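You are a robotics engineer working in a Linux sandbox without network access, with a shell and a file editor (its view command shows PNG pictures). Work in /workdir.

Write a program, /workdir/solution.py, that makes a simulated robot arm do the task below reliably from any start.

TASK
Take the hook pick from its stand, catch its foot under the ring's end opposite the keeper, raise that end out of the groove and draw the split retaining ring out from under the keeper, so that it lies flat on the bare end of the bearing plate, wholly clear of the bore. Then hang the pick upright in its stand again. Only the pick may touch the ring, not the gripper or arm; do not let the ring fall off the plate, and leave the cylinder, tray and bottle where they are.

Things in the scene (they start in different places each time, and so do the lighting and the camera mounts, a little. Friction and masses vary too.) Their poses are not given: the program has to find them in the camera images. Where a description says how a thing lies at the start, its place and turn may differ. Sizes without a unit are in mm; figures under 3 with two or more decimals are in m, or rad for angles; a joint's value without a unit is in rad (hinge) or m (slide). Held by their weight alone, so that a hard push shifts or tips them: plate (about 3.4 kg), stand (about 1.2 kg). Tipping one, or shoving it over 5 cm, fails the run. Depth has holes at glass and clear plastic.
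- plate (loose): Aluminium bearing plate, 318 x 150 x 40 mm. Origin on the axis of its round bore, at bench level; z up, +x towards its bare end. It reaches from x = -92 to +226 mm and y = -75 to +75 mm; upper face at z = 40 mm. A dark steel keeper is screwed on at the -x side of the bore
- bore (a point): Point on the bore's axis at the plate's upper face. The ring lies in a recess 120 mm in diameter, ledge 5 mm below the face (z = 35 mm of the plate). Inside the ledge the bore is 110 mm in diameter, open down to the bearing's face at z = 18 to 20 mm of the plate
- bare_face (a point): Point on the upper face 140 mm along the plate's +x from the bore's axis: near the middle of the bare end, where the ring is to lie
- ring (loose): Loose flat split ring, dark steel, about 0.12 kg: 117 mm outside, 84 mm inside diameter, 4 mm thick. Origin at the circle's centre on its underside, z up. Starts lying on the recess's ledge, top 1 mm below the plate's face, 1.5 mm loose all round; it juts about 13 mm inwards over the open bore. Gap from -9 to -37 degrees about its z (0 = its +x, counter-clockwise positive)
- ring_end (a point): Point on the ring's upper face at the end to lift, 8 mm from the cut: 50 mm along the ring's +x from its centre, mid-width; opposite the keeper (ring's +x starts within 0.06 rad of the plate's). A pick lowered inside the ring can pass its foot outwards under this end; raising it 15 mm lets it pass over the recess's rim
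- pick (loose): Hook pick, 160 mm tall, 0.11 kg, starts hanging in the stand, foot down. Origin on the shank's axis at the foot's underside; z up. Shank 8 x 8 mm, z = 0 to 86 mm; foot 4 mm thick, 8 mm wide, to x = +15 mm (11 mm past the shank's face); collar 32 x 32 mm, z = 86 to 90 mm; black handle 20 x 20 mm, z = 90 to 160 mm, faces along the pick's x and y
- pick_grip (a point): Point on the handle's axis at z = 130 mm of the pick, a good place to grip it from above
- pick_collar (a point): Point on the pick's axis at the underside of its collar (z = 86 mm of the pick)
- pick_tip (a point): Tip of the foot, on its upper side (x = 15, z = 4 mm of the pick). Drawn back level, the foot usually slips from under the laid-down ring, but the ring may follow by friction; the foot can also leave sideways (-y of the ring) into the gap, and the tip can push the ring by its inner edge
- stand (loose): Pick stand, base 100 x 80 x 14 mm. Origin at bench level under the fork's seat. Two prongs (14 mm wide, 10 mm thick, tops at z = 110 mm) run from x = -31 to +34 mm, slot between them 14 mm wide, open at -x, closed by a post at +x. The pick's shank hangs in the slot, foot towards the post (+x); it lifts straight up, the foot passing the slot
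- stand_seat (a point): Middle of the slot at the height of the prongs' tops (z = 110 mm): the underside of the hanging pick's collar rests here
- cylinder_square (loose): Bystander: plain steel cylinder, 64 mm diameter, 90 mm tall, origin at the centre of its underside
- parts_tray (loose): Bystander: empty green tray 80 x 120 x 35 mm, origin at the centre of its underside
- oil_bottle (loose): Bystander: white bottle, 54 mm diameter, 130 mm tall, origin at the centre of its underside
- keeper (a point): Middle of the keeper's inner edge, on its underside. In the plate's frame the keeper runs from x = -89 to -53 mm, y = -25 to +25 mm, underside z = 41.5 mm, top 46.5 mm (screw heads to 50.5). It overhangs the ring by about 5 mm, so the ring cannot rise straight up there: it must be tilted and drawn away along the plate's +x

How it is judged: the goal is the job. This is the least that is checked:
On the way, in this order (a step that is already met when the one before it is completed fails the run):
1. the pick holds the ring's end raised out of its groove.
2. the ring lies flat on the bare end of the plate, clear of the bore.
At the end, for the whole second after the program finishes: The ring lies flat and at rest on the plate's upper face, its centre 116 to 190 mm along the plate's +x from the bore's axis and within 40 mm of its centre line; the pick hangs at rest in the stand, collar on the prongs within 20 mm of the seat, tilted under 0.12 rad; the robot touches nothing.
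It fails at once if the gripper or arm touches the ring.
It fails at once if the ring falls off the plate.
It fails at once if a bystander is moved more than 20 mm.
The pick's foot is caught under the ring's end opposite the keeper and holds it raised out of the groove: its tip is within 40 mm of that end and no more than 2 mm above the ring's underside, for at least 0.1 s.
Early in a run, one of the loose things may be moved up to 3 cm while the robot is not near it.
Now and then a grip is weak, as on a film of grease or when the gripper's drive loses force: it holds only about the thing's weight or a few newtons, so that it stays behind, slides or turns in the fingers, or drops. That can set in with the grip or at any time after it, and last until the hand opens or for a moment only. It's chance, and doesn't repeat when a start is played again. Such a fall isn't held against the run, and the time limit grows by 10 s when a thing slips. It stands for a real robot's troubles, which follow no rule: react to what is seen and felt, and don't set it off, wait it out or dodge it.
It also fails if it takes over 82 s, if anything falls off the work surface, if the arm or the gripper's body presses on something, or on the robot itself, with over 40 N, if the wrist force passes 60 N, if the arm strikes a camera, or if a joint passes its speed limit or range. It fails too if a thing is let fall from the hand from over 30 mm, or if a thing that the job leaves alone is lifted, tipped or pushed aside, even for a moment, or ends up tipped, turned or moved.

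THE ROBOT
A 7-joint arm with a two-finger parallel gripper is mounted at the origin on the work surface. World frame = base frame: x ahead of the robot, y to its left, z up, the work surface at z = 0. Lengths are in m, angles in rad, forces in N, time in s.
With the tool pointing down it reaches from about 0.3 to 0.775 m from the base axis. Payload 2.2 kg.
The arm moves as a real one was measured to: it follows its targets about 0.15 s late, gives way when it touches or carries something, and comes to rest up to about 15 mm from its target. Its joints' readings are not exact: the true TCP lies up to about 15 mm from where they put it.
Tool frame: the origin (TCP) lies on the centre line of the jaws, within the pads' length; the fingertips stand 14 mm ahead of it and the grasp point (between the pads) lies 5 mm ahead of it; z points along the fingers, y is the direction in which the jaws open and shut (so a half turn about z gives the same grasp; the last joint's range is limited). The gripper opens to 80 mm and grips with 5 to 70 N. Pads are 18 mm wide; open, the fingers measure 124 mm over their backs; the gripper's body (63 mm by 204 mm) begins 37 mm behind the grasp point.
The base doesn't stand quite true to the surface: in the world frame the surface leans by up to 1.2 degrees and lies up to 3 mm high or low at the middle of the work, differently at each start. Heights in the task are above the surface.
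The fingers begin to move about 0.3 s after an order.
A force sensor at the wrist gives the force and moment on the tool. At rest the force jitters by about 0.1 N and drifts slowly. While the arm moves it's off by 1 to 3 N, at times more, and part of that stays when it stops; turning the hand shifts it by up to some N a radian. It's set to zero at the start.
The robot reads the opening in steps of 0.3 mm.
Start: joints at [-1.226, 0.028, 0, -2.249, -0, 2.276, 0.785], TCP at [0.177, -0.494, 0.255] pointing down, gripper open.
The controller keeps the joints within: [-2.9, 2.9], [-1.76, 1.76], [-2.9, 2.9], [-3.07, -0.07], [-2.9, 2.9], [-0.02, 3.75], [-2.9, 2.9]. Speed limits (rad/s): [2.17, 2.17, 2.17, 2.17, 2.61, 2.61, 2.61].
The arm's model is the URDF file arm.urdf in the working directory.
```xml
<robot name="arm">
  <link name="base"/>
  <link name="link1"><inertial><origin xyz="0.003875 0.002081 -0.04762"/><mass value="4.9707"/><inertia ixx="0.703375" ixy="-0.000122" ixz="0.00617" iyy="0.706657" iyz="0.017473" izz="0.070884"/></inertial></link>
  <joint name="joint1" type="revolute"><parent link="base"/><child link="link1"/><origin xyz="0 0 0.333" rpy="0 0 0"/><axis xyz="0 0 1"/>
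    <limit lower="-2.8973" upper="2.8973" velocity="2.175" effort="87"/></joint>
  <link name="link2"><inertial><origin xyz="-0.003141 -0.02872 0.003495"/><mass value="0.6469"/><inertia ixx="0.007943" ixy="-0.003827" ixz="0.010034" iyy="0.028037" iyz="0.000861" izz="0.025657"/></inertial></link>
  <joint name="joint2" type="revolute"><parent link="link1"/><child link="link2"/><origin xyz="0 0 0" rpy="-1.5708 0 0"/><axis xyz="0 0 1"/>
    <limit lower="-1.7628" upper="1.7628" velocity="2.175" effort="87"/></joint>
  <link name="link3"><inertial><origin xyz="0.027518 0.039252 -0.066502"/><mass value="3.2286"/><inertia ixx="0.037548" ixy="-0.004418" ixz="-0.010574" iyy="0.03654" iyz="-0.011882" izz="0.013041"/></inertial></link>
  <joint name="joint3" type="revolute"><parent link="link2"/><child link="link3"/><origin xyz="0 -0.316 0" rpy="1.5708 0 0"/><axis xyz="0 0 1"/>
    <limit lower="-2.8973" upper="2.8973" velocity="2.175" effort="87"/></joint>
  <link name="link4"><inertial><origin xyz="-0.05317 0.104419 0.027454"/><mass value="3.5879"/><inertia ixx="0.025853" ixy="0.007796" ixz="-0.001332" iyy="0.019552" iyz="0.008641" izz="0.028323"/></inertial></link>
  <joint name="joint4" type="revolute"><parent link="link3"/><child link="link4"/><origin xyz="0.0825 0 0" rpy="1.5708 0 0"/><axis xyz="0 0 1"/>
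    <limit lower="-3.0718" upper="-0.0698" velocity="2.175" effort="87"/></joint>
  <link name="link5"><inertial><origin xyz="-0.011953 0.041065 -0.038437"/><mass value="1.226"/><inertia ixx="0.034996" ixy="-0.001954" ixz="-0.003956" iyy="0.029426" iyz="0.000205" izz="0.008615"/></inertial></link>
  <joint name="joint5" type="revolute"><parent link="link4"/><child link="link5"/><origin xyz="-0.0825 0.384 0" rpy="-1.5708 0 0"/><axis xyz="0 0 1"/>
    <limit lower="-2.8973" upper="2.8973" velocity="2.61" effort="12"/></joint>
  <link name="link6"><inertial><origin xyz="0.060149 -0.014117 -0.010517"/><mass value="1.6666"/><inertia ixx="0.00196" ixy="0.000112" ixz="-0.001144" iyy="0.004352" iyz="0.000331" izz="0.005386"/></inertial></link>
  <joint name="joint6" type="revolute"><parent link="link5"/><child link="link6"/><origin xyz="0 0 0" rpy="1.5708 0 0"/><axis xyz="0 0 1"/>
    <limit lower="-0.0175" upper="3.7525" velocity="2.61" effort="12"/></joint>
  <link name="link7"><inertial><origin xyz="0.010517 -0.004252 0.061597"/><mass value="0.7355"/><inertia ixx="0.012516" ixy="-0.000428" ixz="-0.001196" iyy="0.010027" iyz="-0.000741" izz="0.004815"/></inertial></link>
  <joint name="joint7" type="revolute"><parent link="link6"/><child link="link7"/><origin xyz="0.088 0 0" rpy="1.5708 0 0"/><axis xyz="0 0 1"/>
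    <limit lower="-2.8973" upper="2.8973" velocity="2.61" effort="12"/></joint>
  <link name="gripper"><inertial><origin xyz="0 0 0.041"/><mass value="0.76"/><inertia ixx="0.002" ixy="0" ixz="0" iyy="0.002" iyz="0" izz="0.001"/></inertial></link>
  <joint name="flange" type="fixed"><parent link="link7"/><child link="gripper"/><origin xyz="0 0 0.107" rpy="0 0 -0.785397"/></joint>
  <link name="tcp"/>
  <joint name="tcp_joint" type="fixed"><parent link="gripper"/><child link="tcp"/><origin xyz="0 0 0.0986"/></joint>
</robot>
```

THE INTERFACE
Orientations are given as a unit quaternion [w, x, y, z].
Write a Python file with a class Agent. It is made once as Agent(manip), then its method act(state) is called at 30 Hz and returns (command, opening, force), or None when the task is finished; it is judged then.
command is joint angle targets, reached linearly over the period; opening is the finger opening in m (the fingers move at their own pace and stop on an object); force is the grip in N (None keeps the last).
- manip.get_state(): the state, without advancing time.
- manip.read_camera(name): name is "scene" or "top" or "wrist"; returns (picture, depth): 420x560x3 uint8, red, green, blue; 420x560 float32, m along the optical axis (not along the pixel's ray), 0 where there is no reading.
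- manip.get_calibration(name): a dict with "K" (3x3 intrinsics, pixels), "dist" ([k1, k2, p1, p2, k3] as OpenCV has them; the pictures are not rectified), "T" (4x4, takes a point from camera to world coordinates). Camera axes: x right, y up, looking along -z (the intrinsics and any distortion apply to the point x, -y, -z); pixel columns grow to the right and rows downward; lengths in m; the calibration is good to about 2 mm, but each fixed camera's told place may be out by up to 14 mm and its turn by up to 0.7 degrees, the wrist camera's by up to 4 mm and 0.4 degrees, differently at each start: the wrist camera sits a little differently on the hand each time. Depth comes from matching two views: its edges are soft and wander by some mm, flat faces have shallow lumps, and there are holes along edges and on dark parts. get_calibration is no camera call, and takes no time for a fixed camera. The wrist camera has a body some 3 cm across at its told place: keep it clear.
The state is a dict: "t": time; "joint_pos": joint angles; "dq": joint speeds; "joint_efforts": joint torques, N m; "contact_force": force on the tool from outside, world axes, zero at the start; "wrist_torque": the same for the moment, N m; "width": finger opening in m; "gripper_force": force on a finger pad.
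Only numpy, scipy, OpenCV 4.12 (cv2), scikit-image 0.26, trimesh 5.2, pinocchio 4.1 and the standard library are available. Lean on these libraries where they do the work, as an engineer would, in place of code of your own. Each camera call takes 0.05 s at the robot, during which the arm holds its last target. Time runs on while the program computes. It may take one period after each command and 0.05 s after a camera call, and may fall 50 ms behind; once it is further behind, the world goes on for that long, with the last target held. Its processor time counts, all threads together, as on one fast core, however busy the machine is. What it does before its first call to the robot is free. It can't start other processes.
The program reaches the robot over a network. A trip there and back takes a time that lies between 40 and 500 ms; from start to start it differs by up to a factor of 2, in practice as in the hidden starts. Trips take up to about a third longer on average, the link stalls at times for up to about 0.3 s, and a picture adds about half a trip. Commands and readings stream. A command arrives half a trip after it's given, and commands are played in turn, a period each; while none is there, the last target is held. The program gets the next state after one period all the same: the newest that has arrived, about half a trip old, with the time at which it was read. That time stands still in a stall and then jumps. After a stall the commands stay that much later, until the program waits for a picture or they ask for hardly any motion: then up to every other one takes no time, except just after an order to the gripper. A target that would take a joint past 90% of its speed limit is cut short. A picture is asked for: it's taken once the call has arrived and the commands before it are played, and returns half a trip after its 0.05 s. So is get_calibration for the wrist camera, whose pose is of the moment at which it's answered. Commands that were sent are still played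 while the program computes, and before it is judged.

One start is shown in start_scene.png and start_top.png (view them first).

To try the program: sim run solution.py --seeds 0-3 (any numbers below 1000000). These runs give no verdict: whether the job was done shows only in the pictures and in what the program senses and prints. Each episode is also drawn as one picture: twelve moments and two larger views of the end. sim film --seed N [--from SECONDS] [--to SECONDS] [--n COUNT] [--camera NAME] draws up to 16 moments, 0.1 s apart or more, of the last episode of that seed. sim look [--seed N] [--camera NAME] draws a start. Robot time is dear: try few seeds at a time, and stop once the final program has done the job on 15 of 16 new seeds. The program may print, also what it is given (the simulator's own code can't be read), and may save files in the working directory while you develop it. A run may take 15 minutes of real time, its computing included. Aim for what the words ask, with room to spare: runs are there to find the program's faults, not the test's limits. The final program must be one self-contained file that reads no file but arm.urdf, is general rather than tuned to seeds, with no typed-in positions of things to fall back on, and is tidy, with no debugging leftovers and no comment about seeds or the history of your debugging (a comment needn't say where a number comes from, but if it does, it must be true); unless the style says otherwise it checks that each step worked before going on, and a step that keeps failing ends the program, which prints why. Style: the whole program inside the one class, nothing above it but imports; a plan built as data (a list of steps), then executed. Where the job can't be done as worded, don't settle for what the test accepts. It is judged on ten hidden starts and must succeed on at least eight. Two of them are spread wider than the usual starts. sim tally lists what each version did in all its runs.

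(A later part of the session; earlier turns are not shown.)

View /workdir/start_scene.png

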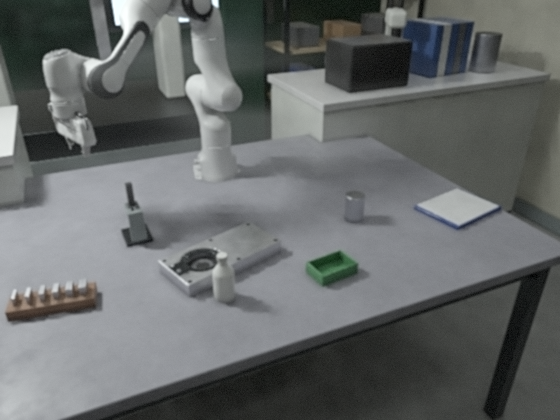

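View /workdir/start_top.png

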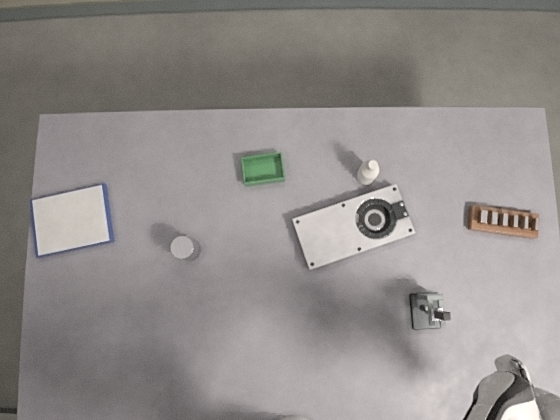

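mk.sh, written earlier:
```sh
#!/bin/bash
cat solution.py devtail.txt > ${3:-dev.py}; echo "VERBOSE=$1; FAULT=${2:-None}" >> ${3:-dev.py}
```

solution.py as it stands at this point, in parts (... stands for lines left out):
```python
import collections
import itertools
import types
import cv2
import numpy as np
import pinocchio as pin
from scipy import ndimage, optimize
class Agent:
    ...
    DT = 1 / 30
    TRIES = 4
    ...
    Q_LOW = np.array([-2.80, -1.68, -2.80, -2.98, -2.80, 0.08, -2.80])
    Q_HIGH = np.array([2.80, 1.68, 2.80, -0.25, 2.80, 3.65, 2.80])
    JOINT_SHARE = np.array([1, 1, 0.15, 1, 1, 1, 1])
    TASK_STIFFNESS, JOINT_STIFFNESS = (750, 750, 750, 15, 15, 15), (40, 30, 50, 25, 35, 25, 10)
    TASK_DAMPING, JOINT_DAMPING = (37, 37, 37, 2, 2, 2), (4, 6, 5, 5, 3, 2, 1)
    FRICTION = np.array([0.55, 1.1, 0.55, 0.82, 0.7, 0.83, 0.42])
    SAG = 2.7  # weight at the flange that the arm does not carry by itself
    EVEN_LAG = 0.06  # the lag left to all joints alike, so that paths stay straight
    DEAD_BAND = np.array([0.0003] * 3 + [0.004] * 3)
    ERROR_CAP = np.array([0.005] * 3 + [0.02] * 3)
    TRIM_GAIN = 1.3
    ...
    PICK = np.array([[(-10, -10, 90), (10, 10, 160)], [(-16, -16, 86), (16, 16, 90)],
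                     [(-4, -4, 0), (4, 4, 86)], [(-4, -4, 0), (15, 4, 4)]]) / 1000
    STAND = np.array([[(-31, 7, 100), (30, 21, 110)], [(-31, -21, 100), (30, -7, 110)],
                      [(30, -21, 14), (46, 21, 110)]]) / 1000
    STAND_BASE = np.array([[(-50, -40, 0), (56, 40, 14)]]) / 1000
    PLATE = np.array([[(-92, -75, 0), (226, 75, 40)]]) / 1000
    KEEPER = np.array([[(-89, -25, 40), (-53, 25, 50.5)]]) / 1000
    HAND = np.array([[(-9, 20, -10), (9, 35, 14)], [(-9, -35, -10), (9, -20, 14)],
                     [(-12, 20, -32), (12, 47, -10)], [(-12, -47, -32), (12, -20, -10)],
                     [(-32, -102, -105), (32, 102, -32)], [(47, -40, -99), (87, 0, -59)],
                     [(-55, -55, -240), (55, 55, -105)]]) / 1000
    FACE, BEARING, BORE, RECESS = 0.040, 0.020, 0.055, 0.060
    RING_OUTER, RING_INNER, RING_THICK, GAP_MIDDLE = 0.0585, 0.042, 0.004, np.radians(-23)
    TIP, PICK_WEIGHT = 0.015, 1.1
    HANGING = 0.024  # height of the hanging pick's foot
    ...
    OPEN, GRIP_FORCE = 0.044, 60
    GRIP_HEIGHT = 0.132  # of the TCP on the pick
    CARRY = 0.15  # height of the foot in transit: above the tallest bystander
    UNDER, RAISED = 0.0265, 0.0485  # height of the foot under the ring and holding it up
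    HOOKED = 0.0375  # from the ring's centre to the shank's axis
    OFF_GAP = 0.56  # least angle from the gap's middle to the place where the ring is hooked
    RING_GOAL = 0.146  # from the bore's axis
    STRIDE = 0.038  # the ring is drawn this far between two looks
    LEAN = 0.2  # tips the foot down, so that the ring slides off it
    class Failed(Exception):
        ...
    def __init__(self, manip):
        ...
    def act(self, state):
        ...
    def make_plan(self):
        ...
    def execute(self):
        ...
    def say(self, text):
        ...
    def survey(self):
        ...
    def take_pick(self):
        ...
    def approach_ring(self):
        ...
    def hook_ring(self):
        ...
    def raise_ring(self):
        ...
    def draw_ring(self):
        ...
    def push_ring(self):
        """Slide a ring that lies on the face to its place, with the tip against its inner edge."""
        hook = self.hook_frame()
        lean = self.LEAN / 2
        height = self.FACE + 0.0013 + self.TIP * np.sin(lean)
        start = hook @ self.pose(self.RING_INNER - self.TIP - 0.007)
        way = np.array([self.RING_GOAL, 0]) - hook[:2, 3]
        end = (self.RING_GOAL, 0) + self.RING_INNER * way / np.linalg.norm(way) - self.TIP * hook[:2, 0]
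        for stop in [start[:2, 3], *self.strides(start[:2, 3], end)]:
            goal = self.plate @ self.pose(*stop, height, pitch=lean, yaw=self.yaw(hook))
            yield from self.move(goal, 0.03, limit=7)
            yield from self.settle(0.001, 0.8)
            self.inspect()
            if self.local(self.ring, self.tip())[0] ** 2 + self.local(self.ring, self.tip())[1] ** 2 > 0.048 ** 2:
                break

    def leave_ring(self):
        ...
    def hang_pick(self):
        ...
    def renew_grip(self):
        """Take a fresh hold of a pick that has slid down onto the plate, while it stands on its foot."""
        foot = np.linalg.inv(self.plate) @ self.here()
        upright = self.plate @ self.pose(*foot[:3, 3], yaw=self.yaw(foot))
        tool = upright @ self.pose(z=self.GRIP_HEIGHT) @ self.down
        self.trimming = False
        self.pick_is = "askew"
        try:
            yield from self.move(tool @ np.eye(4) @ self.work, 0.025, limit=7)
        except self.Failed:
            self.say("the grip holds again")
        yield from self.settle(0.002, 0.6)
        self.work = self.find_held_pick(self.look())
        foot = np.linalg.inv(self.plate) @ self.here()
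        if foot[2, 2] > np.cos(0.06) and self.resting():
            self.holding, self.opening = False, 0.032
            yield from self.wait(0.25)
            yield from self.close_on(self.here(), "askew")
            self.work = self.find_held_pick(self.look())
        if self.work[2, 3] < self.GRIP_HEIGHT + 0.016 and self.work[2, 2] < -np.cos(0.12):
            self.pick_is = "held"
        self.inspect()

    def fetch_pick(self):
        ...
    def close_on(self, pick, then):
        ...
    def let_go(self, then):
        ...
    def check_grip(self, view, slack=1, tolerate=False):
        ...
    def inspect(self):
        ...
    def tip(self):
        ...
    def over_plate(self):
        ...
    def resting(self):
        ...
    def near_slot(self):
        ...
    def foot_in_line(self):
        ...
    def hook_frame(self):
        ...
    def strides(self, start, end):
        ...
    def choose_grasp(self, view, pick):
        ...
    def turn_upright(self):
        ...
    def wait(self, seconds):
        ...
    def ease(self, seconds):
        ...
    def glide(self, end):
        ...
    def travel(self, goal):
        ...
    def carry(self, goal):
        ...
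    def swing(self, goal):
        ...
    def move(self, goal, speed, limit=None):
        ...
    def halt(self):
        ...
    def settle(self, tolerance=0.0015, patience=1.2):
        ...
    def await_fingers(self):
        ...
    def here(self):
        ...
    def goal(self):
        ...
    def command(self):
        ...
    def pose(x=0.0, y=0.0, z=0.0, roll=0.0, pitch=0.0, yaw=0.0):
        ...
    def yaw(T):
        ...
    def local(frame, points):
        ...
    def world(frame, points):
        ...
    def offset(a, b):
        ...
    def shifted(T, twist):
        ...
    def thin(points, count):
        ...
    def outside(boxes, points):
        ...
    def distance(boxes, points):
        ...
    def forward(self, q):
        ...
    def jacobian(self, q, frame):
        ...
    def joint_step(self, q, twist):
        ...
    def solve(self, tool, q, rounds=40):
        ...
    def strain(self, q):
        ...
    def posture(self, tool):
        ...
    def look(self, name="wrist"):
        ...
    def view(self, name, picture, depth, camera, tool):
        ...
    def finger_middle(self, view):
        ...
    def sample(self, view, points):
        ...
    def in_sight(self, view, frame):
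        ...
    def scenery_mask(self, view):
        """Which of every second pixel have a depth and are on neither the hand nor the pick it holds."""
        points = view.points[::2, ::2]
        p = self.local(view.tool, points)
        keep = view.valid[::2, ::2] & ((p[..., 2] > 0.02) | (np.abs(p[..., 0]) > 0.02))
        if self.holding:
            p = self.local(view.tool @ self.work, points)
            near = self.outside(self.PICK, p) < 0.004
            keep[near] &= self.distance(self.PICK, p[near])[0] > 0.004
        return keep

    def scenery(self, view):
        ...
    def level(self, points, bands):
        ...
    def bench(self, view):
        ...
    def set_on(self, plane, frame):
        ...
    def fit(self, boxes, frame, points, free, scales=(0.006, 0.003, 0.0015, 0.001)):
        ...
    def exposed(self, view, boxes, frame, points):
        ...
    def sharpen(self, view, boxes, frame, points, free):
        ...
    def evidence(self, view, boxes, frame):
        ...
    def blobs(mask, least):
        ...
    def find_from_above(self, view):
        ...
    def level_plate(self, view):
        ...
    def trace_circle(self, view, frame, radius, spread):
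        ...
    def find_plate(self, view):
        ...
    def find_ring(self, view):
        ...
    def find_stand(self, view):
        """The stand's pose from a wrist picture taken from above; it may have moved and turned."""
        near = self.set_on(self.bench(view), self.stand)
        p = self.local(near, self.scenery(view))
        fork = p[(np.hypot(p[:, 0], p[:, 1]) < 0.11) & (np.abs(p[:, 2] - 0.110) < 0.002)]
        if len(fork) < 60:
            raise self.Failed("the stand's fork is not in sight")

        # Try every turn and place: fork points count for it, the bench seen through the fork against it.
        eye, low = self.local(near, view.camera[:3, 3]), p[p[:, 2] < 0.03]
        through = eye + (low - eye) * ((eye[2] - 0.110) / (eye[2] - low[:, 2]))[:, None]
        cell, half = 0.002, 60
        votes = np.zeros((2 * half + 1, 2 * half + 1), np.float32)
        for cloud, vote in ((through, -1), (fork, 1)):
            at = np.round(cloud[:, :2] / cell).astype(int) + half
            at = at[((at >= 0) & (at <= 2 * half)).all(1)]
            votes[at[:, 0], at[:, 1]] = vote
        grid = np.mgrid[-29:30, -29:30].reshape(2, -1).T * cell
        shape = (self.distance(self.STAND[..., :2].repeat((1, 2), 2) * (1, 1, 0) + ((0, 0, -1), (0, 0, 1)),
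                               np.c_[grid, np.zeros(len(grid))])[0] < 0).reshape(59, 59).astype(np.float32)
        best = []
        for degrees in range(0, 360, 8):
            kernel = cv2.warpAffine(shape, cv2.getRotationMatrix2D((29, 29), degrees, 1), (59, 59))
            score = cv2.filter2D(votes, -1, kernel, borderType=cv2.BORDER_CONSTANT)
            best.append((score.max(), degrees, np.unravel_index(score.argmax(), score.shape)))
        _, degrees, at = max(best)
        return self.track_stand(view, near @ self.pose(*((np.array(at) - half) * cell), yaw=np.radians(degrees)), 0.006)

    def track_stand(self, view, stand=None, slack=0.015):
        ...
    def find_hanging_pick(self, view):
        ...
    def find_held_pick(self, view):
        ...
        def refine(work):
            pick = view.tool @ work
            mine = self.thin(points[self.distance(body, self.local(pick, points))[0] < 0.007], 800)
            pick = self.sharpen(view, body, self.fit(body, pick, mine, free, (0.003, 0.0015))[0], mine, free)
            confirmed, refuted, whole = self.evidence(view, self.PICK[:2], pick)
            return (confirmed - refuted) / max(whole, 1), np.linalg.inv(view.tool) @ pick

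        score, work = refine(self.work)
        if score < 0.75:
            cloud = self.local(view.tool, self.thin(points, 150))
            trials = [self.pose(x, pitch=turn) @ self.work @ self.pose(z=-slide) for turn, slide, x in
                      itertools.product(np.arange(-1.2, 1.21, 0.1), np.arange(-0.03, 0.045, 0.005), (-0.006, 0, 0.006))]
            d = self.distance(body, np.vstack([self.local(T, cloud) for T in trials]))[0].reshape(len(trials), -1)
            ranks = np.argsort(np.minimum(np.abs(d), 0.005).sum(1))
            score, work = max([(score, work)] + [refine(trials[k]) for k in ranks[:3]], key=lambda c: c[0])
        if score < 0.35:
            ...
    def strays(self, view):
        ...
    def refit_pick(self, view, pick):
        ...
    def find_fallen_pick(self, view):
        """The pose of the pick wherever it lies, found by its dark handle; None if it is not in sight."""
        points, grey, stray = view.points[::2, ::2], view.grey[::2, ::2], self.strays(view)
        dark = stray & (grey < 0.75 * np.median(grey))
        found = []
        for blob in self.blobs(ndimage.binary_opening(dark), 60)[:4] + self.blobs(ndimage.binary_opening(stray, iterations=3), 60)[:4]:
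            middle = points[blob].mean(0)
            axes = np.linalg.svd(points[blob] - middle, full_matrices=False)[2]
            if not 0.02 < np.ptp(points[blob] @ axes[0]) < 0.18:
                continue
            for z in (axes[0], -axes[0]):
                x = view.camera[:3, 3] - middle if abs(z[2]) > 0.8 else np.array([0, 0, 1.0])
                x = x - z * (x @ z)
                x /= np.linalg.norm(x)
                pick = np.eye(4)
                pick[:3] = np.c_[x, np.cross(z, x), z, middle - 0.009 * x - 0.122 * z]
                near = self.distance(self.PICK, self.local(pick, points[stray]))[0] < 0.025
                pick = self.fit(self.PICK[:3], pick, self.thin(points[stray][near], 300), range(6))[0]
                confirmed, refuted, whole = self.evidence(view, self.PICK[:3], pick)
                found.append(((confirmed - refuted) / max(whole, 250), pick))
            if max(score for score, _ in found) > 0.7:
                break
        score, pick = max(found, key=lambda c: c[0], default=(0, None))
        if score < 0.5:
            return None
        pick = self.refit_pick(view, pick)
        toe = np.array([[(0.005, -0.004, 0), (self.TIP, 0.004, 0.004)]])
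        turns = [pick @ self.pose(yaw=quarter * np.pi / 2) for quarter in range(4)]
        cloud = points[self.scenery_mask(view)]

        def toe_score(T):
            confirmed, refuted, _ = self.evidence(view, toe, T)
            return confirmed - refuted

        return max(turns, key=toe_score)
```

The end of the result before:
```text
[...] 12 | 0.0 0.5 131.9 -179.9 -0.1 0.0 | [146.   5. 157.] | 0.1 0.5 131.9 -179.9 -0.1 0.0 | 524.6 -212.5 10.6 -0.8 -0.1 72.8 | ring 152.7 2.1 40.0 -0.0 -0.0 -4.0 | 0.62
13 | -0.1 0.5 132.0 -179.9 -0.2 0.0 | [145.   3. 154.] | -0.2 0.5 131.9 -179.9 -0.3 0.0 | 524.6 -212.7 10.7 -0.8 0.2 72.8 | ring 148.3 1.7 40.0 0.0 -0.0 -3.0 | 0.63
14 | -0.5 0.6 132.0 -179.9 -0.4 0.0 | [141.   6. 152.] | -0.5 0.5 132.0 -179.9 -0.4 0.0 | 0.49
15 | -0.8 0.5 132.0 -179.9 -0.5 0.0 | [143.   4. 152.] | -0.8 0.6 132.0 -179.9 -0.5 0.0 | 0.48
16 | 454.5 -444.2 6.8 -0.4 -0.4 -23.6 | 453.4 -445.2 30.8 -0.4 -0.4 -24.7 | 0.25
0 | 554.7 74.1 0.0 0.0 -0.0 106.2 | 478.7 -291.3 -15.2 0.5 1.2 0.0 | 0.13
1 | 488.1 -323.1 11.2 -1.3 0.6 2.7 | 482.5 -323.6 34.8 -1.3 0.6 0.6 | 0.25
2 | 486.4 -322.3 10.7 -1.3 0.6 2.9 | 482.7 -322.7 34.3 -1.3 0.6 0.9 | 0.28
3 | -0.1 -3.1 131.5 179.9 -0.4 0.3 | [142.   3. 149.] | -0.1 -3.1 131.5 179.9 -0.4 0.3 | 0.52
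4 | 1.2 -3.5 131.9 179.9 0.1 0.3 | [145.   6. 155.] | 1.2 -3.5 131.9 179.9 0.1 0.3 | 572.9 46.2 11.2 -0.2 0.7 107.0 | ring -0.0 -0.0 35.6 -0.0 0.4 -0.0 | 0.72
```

```bash
cd /workdir; python3 - <<'E'
s=open('solution.py').read()
s=s.replace('''            score, work = max([(score, work)] + [refine(trials[k]) for k in ranks[:3]], key=lambda c: c[0])
''','''            work = max([(score, work)] + [refine(trials[k]) for k in ranks[:3]], key=lambda c: c[0])[1]
            score, work = refine(work)
''')
s=s.replace("tool @ np.eye(4) @ self.work","tool @ self.work")
s=s.replace("if self.local(self.ring, self.tip())[0] ** 2 + self.local(self.ring, self.tip())[1] ** 2 > 0.048 ** 2:\n                break","if np.hypot(*self.local(self.ring, self.tip())[:2]) > self.RING_INNER + 0.006:\n                break")
s=s.replace('''        shape = (self.distance(self.STAND[..., :2].repeat((1, 2), 2) * (1, 1, 0) + ((0, 0, -1), (0, 0, 1)),
                               np.c_[grid, np.zeros(len(grid))])[0] < 0).reshape(59, 59).astype(np.float32)
''','''        inside = self.distance(self.STAND, np.c_[grid, np.full(len(grid), 0.105)])[0] < 1e-6
        shape = inside.reshape(59, 59).astype(np.float32)
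''').replace("        cloud = points[self.scenery_mask(view)]\n","")
open('solution.py','w').write(s)
E
./mk.sh 1; sim run dev.py --seeds 1-4
```

```text
seed 1: ran (38.56 s, 0.57 s of it while the program computed)
  peaks (forces smoothed over 0.04 s; joint_speed as a share of its limit): {'wrist_N': 2.66, 'joint_speed': 0.44}
  printed:
    tag 16819_6185
      0.0 s  survey
      0.2 s  take_pick
            [1] stand 485.5 -328.1 11.4 -1.3 0.6 2.3 | pick -3.6 -0.7 23.6 0.0 0.0 -1.3 | ring 0.0 0.0 0.0 0.0 -0.0 0.0
            [2] stand 486.1 -327.1 10.7 -1.3 0.6 3.0 | pick -3.8 -0.4 23.6 0.0 0.0 -2.4 | ring 0.0 0.0 0.0 0.0 -0.0 0.0
      9.3 s  approach_ring
            [4] seated ring -0.0 -0.0 35.1 -0.0 0.1 -0.0 | foot 32.8 8.5 86.1 -0.0 -1.4 9.3 | work -0.3 0.8 133.6 -180.0 -0.1 0.0
            [5] seated ring -0.0 -0.0 35.0 -0.1 0.1 1.0 | foot 14.7 -0.6 55.1 -0.4 -0.0 9.3 | work -0.2 0.6 133.6 -180.0 -0.1 0.0
     13.9 s  hook_ring
            [6] hooked ring 0.0 -0.0 35.0 -0.1 -0.0 1.0 | foot 36.4 6.3 28.2 0.1 0.3 10.4 | work -1.0 0.6 133.4 -180.0 -0.4 0.0
     16.4 s  raise_ring
            [7] hooked ring 3.0 -0.2 45.4 1.9 -10.1 -0.3 | foot 37.2 5.9 48.6 -0.2 -0.0 10.1 | work -0.7 0.7 133.3 -180.0 -0.3 0.0
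     17.9 s  draw_ring
            [8] hooked ring 39.1 1.6 42.9 1.8 -12.3 -4.3 | foot 74.3 4.6 47.4 0.1 -0.1 10.4 | work -0.6 0.7 133.4 -180.0 -0.3 0.0
            [9] hooked ring 75.0 1.0 45.1 1.5 -9.1 -6.2 | foot 110.1 3.0 47.3 0.1 0.0 10.4 | work -0.8 0.7 133.3 -180.0 -0.4 0.0
            [10] hooked ring 110.8 -0.5 46.7 1.1 -7.5 -6.1 | foot 146.6 1.7 47.8 -0.0 0.1 10.4 | work -0.8 0.9 133.4 -180.0 -0.3 0.0
            [11] hooked ring 152.8 -2.1 45.0 0.8 -5.0 -7.0 | foot 185.2 -0.8 46.1 -0.0 11.8 10.4 | work -1.3 0.8 133.3 -180.0 -0.6 0.0
     24.3 s  leave_ring
            [12] hooked ring 153.5 -1.9 45.0 0.7 -4.9 -7.0 | foot 184.5 -0.9 46.2 -0.0 11.6 10.3 | work -1.1 0.7 133.2 -180.0 -0.5 0.0
            [13] placed ring 152.6 -1.5 39.9 -0.1 0.1 -9.0 | foot 160.1 -5.7 45.3 -0.2 11.4 10.2 | work -1.0 0.6 133.1 -180.0 -0.4 0.0
            [14] placed ring 148.9 -0.7 39.8 -0.0 0.0 -8.0 | foot 153.7 -2.4 78.8 -0.2 -0.3 10.7 | work -0.8 0.9 133.4 -180.0 -0.3 0.0
     27.5 s  hang_pick
            [18] stand 486.0 -328.0 11.1 -1.3 0.6 2.9 | pick -0.8 -2.0 23.7 0.0 0.0 -0.7 | ring 148.9 -0.7 39.8 -0.0 0.0 -8.0
     37.1 s  done
seed 2: ran (43.42 s, 0.62 s of it while the program computed)
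  peaks (forces smoothed over 0.04 s; joint_speed as a share of its limit): {'wrist_N': 2.47, 'joint_speed': 0.61}
  printed:
    tag 16819_6184
      0.0 s  survey
      0.2 s  take_pick
            [1] stand 462.1 314.8 9.5 1.0 -1.4 -17.6 | pick 0.3 -0.7 23.8 0.0 0.0 -0.4 | ring 0.0 0.0 0.0 0.0 -0.0 0.0
            [2] stand 460.0 318.0 9.6 1.1 -1.3 -17.3 | pick 0.4 -0.6 23.5 0.0 0.0 -0.8 | ring 0.0 0.0 0.0 0.0 -0.0 0.0
      9.9 s  approach_ring
            [4] seated ring -0.0 0.0 34.9 0.1 0.0 -1.0 | foot 16.7 -3.6 90.0 1.4 -0.0 9.2 | work -2.2 0.7 133.7 -180.0 -0.3 0.0
            [5] seated ring -0.0 -0.0 35.0 -0.0 0.0 -2.0 | foot 15.3 -0.3 55.3 -0.3 -0.1 8.6 | work -1.9 0.6 133.8 -180.0 -0.2 0.0
     15.4 s  hook_ring
            [6] hooked ring -0.0 0.0 35.0 0.0 0.0 -1.0 | foot 38.4 4.7 28.0 -0.2 -0.0 7.3 | work -1.9 0.6 133.6 -180.0 -0.1 0.0
     18.8 s  raise_ring
            [7] hooked ring 1.2 0.8 46.1 1.1 -10.6 -1.2 | foot 37.1 5.4 50.1 -0.2 0.1 8.0 | work -2.3 0.7 133.4 -180.0 -0.3 0.0
     20.4 s  draw_ring
            [8] hooked ring 38.0 1.0 43.0 1.9 -13.0 -6.3 | foot 73.3 3.9 48.8 -0.1 0.2 8.4 | work -2.8 0.6 133.4 -180.0 -0.5 0.0
            [9] hooked ring 74.7 0.0 45.2 1.3 -9.1 -7.1 | foot 110.0 2.1 48.3 -0.2 0.2 8.4 | work -3.3 0.6 133.0 -180.0 -0.7 0.0
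            [10] hooked ring 112.0 -1.1 46.2 1.0 -6.8 -8.1 | foot 147.0 0.7 47.7 -0.2 0.4 8.4 | work -4.0 0.8 133.1 -180.0 -1.0 0.0
            [11] hooked ring 154.2 -2.5 44.2 0.5 -3.9 -7.0 | foot 185.7 -1.3 45.8 -0.1 11.2 8.3 | work -3.6 0.7 132.8 -180.0 -0.8 0.0
     26.6 s  leave_ring
            [12] hooked ring 154.3 -2.6 44.6 0.4 -4.3 -7.0 | foot 185.3 -1.5 46.4 -0.2 11.3 8.2 | work -4.0 0.7 132.8 -180.0 -1.0 0.0
            [13] placed ring 153.7 -2.5 39.9 0.1 -0.0 -9.0 | foot 161.0 -5.5 45.4 -0.1 11.8 8.1 | work -4.7 0.5 132.9 -180.0 -1.3 0.0
            [14] placed ring 152.1 -3.0 39.9 -0.0 0.0 -9.0 | foot 155.6 -1.4 77.1 -0.2 -1.0 8.6 | work -2.5 0.8 133.7 -180.0 -0.4 0.0
     29.6 s  hang_pick
            [18] stand 460.5 317.6 9.8 1.1 -1.3 -16.9 | pick 2.3 -1.2 23.5 0.0 0.0 0.9 | ring 152.1 -3.0 39.9 -0.0 0.0 -9.0
     42.0 s  done
seed 3: ran (42.62 s, 0.6 s of it while the program computed)
  peaks (forces smoothed over 0.04 s; joint_speed as a share of its limit): {'wrist_N': 2.23, 'joint_speed': 0.49}
  printed:
    tag 16819_6183
      0.0 s  survey
      0.3 s  take_pick
            [1] stand 548.9 -269.7 4.1 -0.9 -1.6 1.2 | pick -3.8 -0.6 24.1 0.0 0.0 -1.0 | ring 0.0 0.0 0.0 0.0 -0.0 0.0
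            [2] stand 549.5 -267.8 3.9 -0.8 -1.6 2.1 | pick -3.8 -0.3 23.8 0.0 0.0 -1.0 | ring 0.0 0.0 0.0 0.0 -0.0 0.0
      9.8 s  approach_ring
            [4] seated ring -0.0 -0.0 35.0 -0.0 0.1 -2.0 | foot -0.6 0.5 94.2 2.0 -1.7 9.2 | work -0.4 0.8 133.5 -180.0 -0.1 0.0
            [5] seated ring -0.0 0.0 35.0 0.0 0.1 -1.0 | foot 14.1 2.3 52.1 0.1 0.0 7.4 | work -0.3 0.6 133.6 -180.0 -0.1 0.0
     14.6 s  hook_ring
            [6] hooked ring -0.0 0.0 35.1 0.0 0.1 -1.0 | foot 38.9 5.3 27.1 -0.0 0.2 8.3 | work -0.5 0.6 133.3 -180.0 -0.2 0.0
     18.4 s  raise_ring
            [7] hooked ring 1.6 0.1 45.2 1.4 -9.7 -2.2 | foot 37.2 4.9 48.3 -0.2 0.1 8.1 | work -0.7 0.7 133.4 -180.0 -0.3 0.0
     20.0 s  draw_ring
            [8] hooked ring 38.2 1.1 42.7 1.2 -12.6 -2.2 | foot 73.3 3.5 47.9 -0.0 0.1 8.4 | work -0.8 0.6 133.3 -180.0 -0.3 0.0
            [9] hooked ring 74.9 0.4 45.2 0.8 -8.7 -3.1 | foot 109.8 2.3 47.6 0.1 0.3 8.4 | work -1.5 0.7 133.2 -180.0 -0.6 0.0
            [10] hooked ring 111.2 -0.4 46.3 0.7 -6.8 -4.0 | foot 146.7 1.1 47.2 0.1 0.2 8.4 | work -1.6 0.8 133.3 -180.0 -0.7 0.0
            [11] hooked ring 152.8 -1.5 45.7 0.4 -5.6 -4.0 | foot 184.6 -0.5 47.6 -0.1 11.3 8.1 | work -1.1 0.7 133.3 -180.0 -0.4 0.0
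     27.0 s  leave_ring
            [12] hooked ring 153.3 -1.5 45.8 0.5 -5.7 -4.0 | foot 184.2 -0.5 47.9 -0.1 11.4 8.1 | work -1.5 0.7 133.3 -180.0 -0.6 0.0
            [13] placed ring 152.9 -1.0 40.0 -0.0 0.1 -4.0 | foot 159.6 -4.5 45.3 -0.2 11.4 8.0 | work -1.6 0.8 133.2 -180.0 -0.6 0.0
            [14] placed ring 149.3 -0.9 40.0 -0.0 0.2 -5.0 | foot 153.3 -0.3 71.8 -0.0 -0.3 8.4 | work -1.4 0.8 133.2 -180.0 -0.6 0.0
     31.0 s  hang_pick
            [18] stand 549.5 -268.5 4.1 -0.8 -1.6 2.1 | pick 0.2 -2.6 24.2 -0.0 -0.0 0.4 | ring 149.3 -0.9 40.0 -0.0 0.2 -5.0
     41.2 s  done
seed 4: ran (39.99 s, 0.52 s of it while the program computed)
  peaks (forces smoothed over 0.04 s; joint_speed as a share of its limit): {'wrist_N': 5.25, 'joint_speed': 0.6}
  printed:
    tag 16819_6187
      0.0 s  survey
      0.2 s  take_pick
            [1] stand 481.2 414.4 7.1 -0.0 -0.7 -1.3 | pick -1.3 0.9 23.9 -0.0 -0.0 1.9 | ring 0.0 0.0 0.0 0.0 -0.0 0.0
            [2] stand 478.4 414.6 6.9 -0.0 -0.7 0.3 | pick 0.6 0.5 24.2 -0.0 -0.0 0.9 | ring 0.0 0.0 0.0 0.0 -0.0 0.0
      9.7 s  approach_ring
            [4] seated ring -0.0 -0.0 35.0 -0.0 0.0 -2.0 | foot 5.3 13.3 92.9 0.3 -1.5 8.5 | work -1.8 -0.0 131.0 -180.0 -0.3 0.0
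            [5] seated ring -0.0 -0.0 35.0 -0.0 0.1 -1.0 | foot 15.8 1.9 57.3 -0.2 -0.0 7.4 | work -1.7 -0.1 130.8 -180.0 -0.3 0.0
     15.5 s  hook_ring
            [6] hooked ring -0.0 -0.0 35.0 -0.0 0.0 -2.0 | foot 38.0 5.0 26.5 -0.2 -0.2 8.4 | work -1.5 -0.0 130.7 -180.0 -0.2 0.0
     17.9 s  raise_ring
            [7] hooked ring 2.3 -0.1 44.6 1.0 -9.2 -2.1 | foot 37.1 4.2 47.9 -0.2 0.1 7.4 | work -1.9 -0.0 130.6 -180.0 -0.4 0.0
     19.3 s  draw_ring
            [8] hooked ring 37.8 0.2 42.7 1.1 -11.8 -4.1 | foot 72.9 3.2 47.6 -0.2 0.1 7.4 | work -2.2 0.0 130.8 -180.0 -0.5 0.0
            [9] hooked ring 73.3 -0.4 44.8 0.8 -8.3 -5.1 | foot 109.7 1.7 47.4 -0.2 -0.0 7.4 | work -2.1 0.1 130.9 -180.0 -0.5 0.0
            [10] hooked ring 110.8 -0.8 46.1 0.7 -6.6 -6.0 | foot 146.9 0.8 47.3 -0.2 -0.0 7.4 | work -2.1 0.2 130.9 -180.0 -0.5 0.0
            [11] hooked ring 152.1 -2.5 44.5 0.3 -4.0 -6.0 | foot 185.6 -1.2 45.4 -0.1 11.0 7.3 | work -1.4 0.2 131.0 -180.0 -0.2 0.0
     25.4 s  leave_ring
            [12] hooked ring 151.8 -2.6 44.6 0.3 -4.5 -6.0 | foot 184.8 -1.4 45.9 -0.1 11.4 7.2 | work -2.3 0.2 131.0 -180.0 -0.5 0.0
            [13] placed ring 152.4 -2.5 40.0 0.1 0.1 -8.0 | foot 160.8 -5.4 45.2 -0.1 11.2 7.1 | work -1.9 0.1 130.8 -180.0 -0.4 0.0
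            [14] placed ring 151.4 -2.9 40.0 0.1 0.1 -7.0 | foot 153.2 -1.5 76.6 -0.1 -0.3 7.6 | work -1.7 0.0 131.0 -180.0 -0.3 0.0
     28.7 s  hang_pick
            [18] stand 478.8 414.2 6.9 -0.0 -0.7 0.2 | pick 2.3 -0.9 24.3 0.0 0.0 -0.3 | ring 151.4 -2.9 40.0 0.1 0.1 -7.0
     38.6 s  done
seed 1 drawn, picture: /workdir/pics/film_11_1.png
seed 2 drawn, picture: /workdir/pics/film_11_2.png
seed 3 drawn, picture: /workdir/pics/film_11_3.png
seed 4 drawn, picture: /workdir/pics/film_11_4.png
4 run
```

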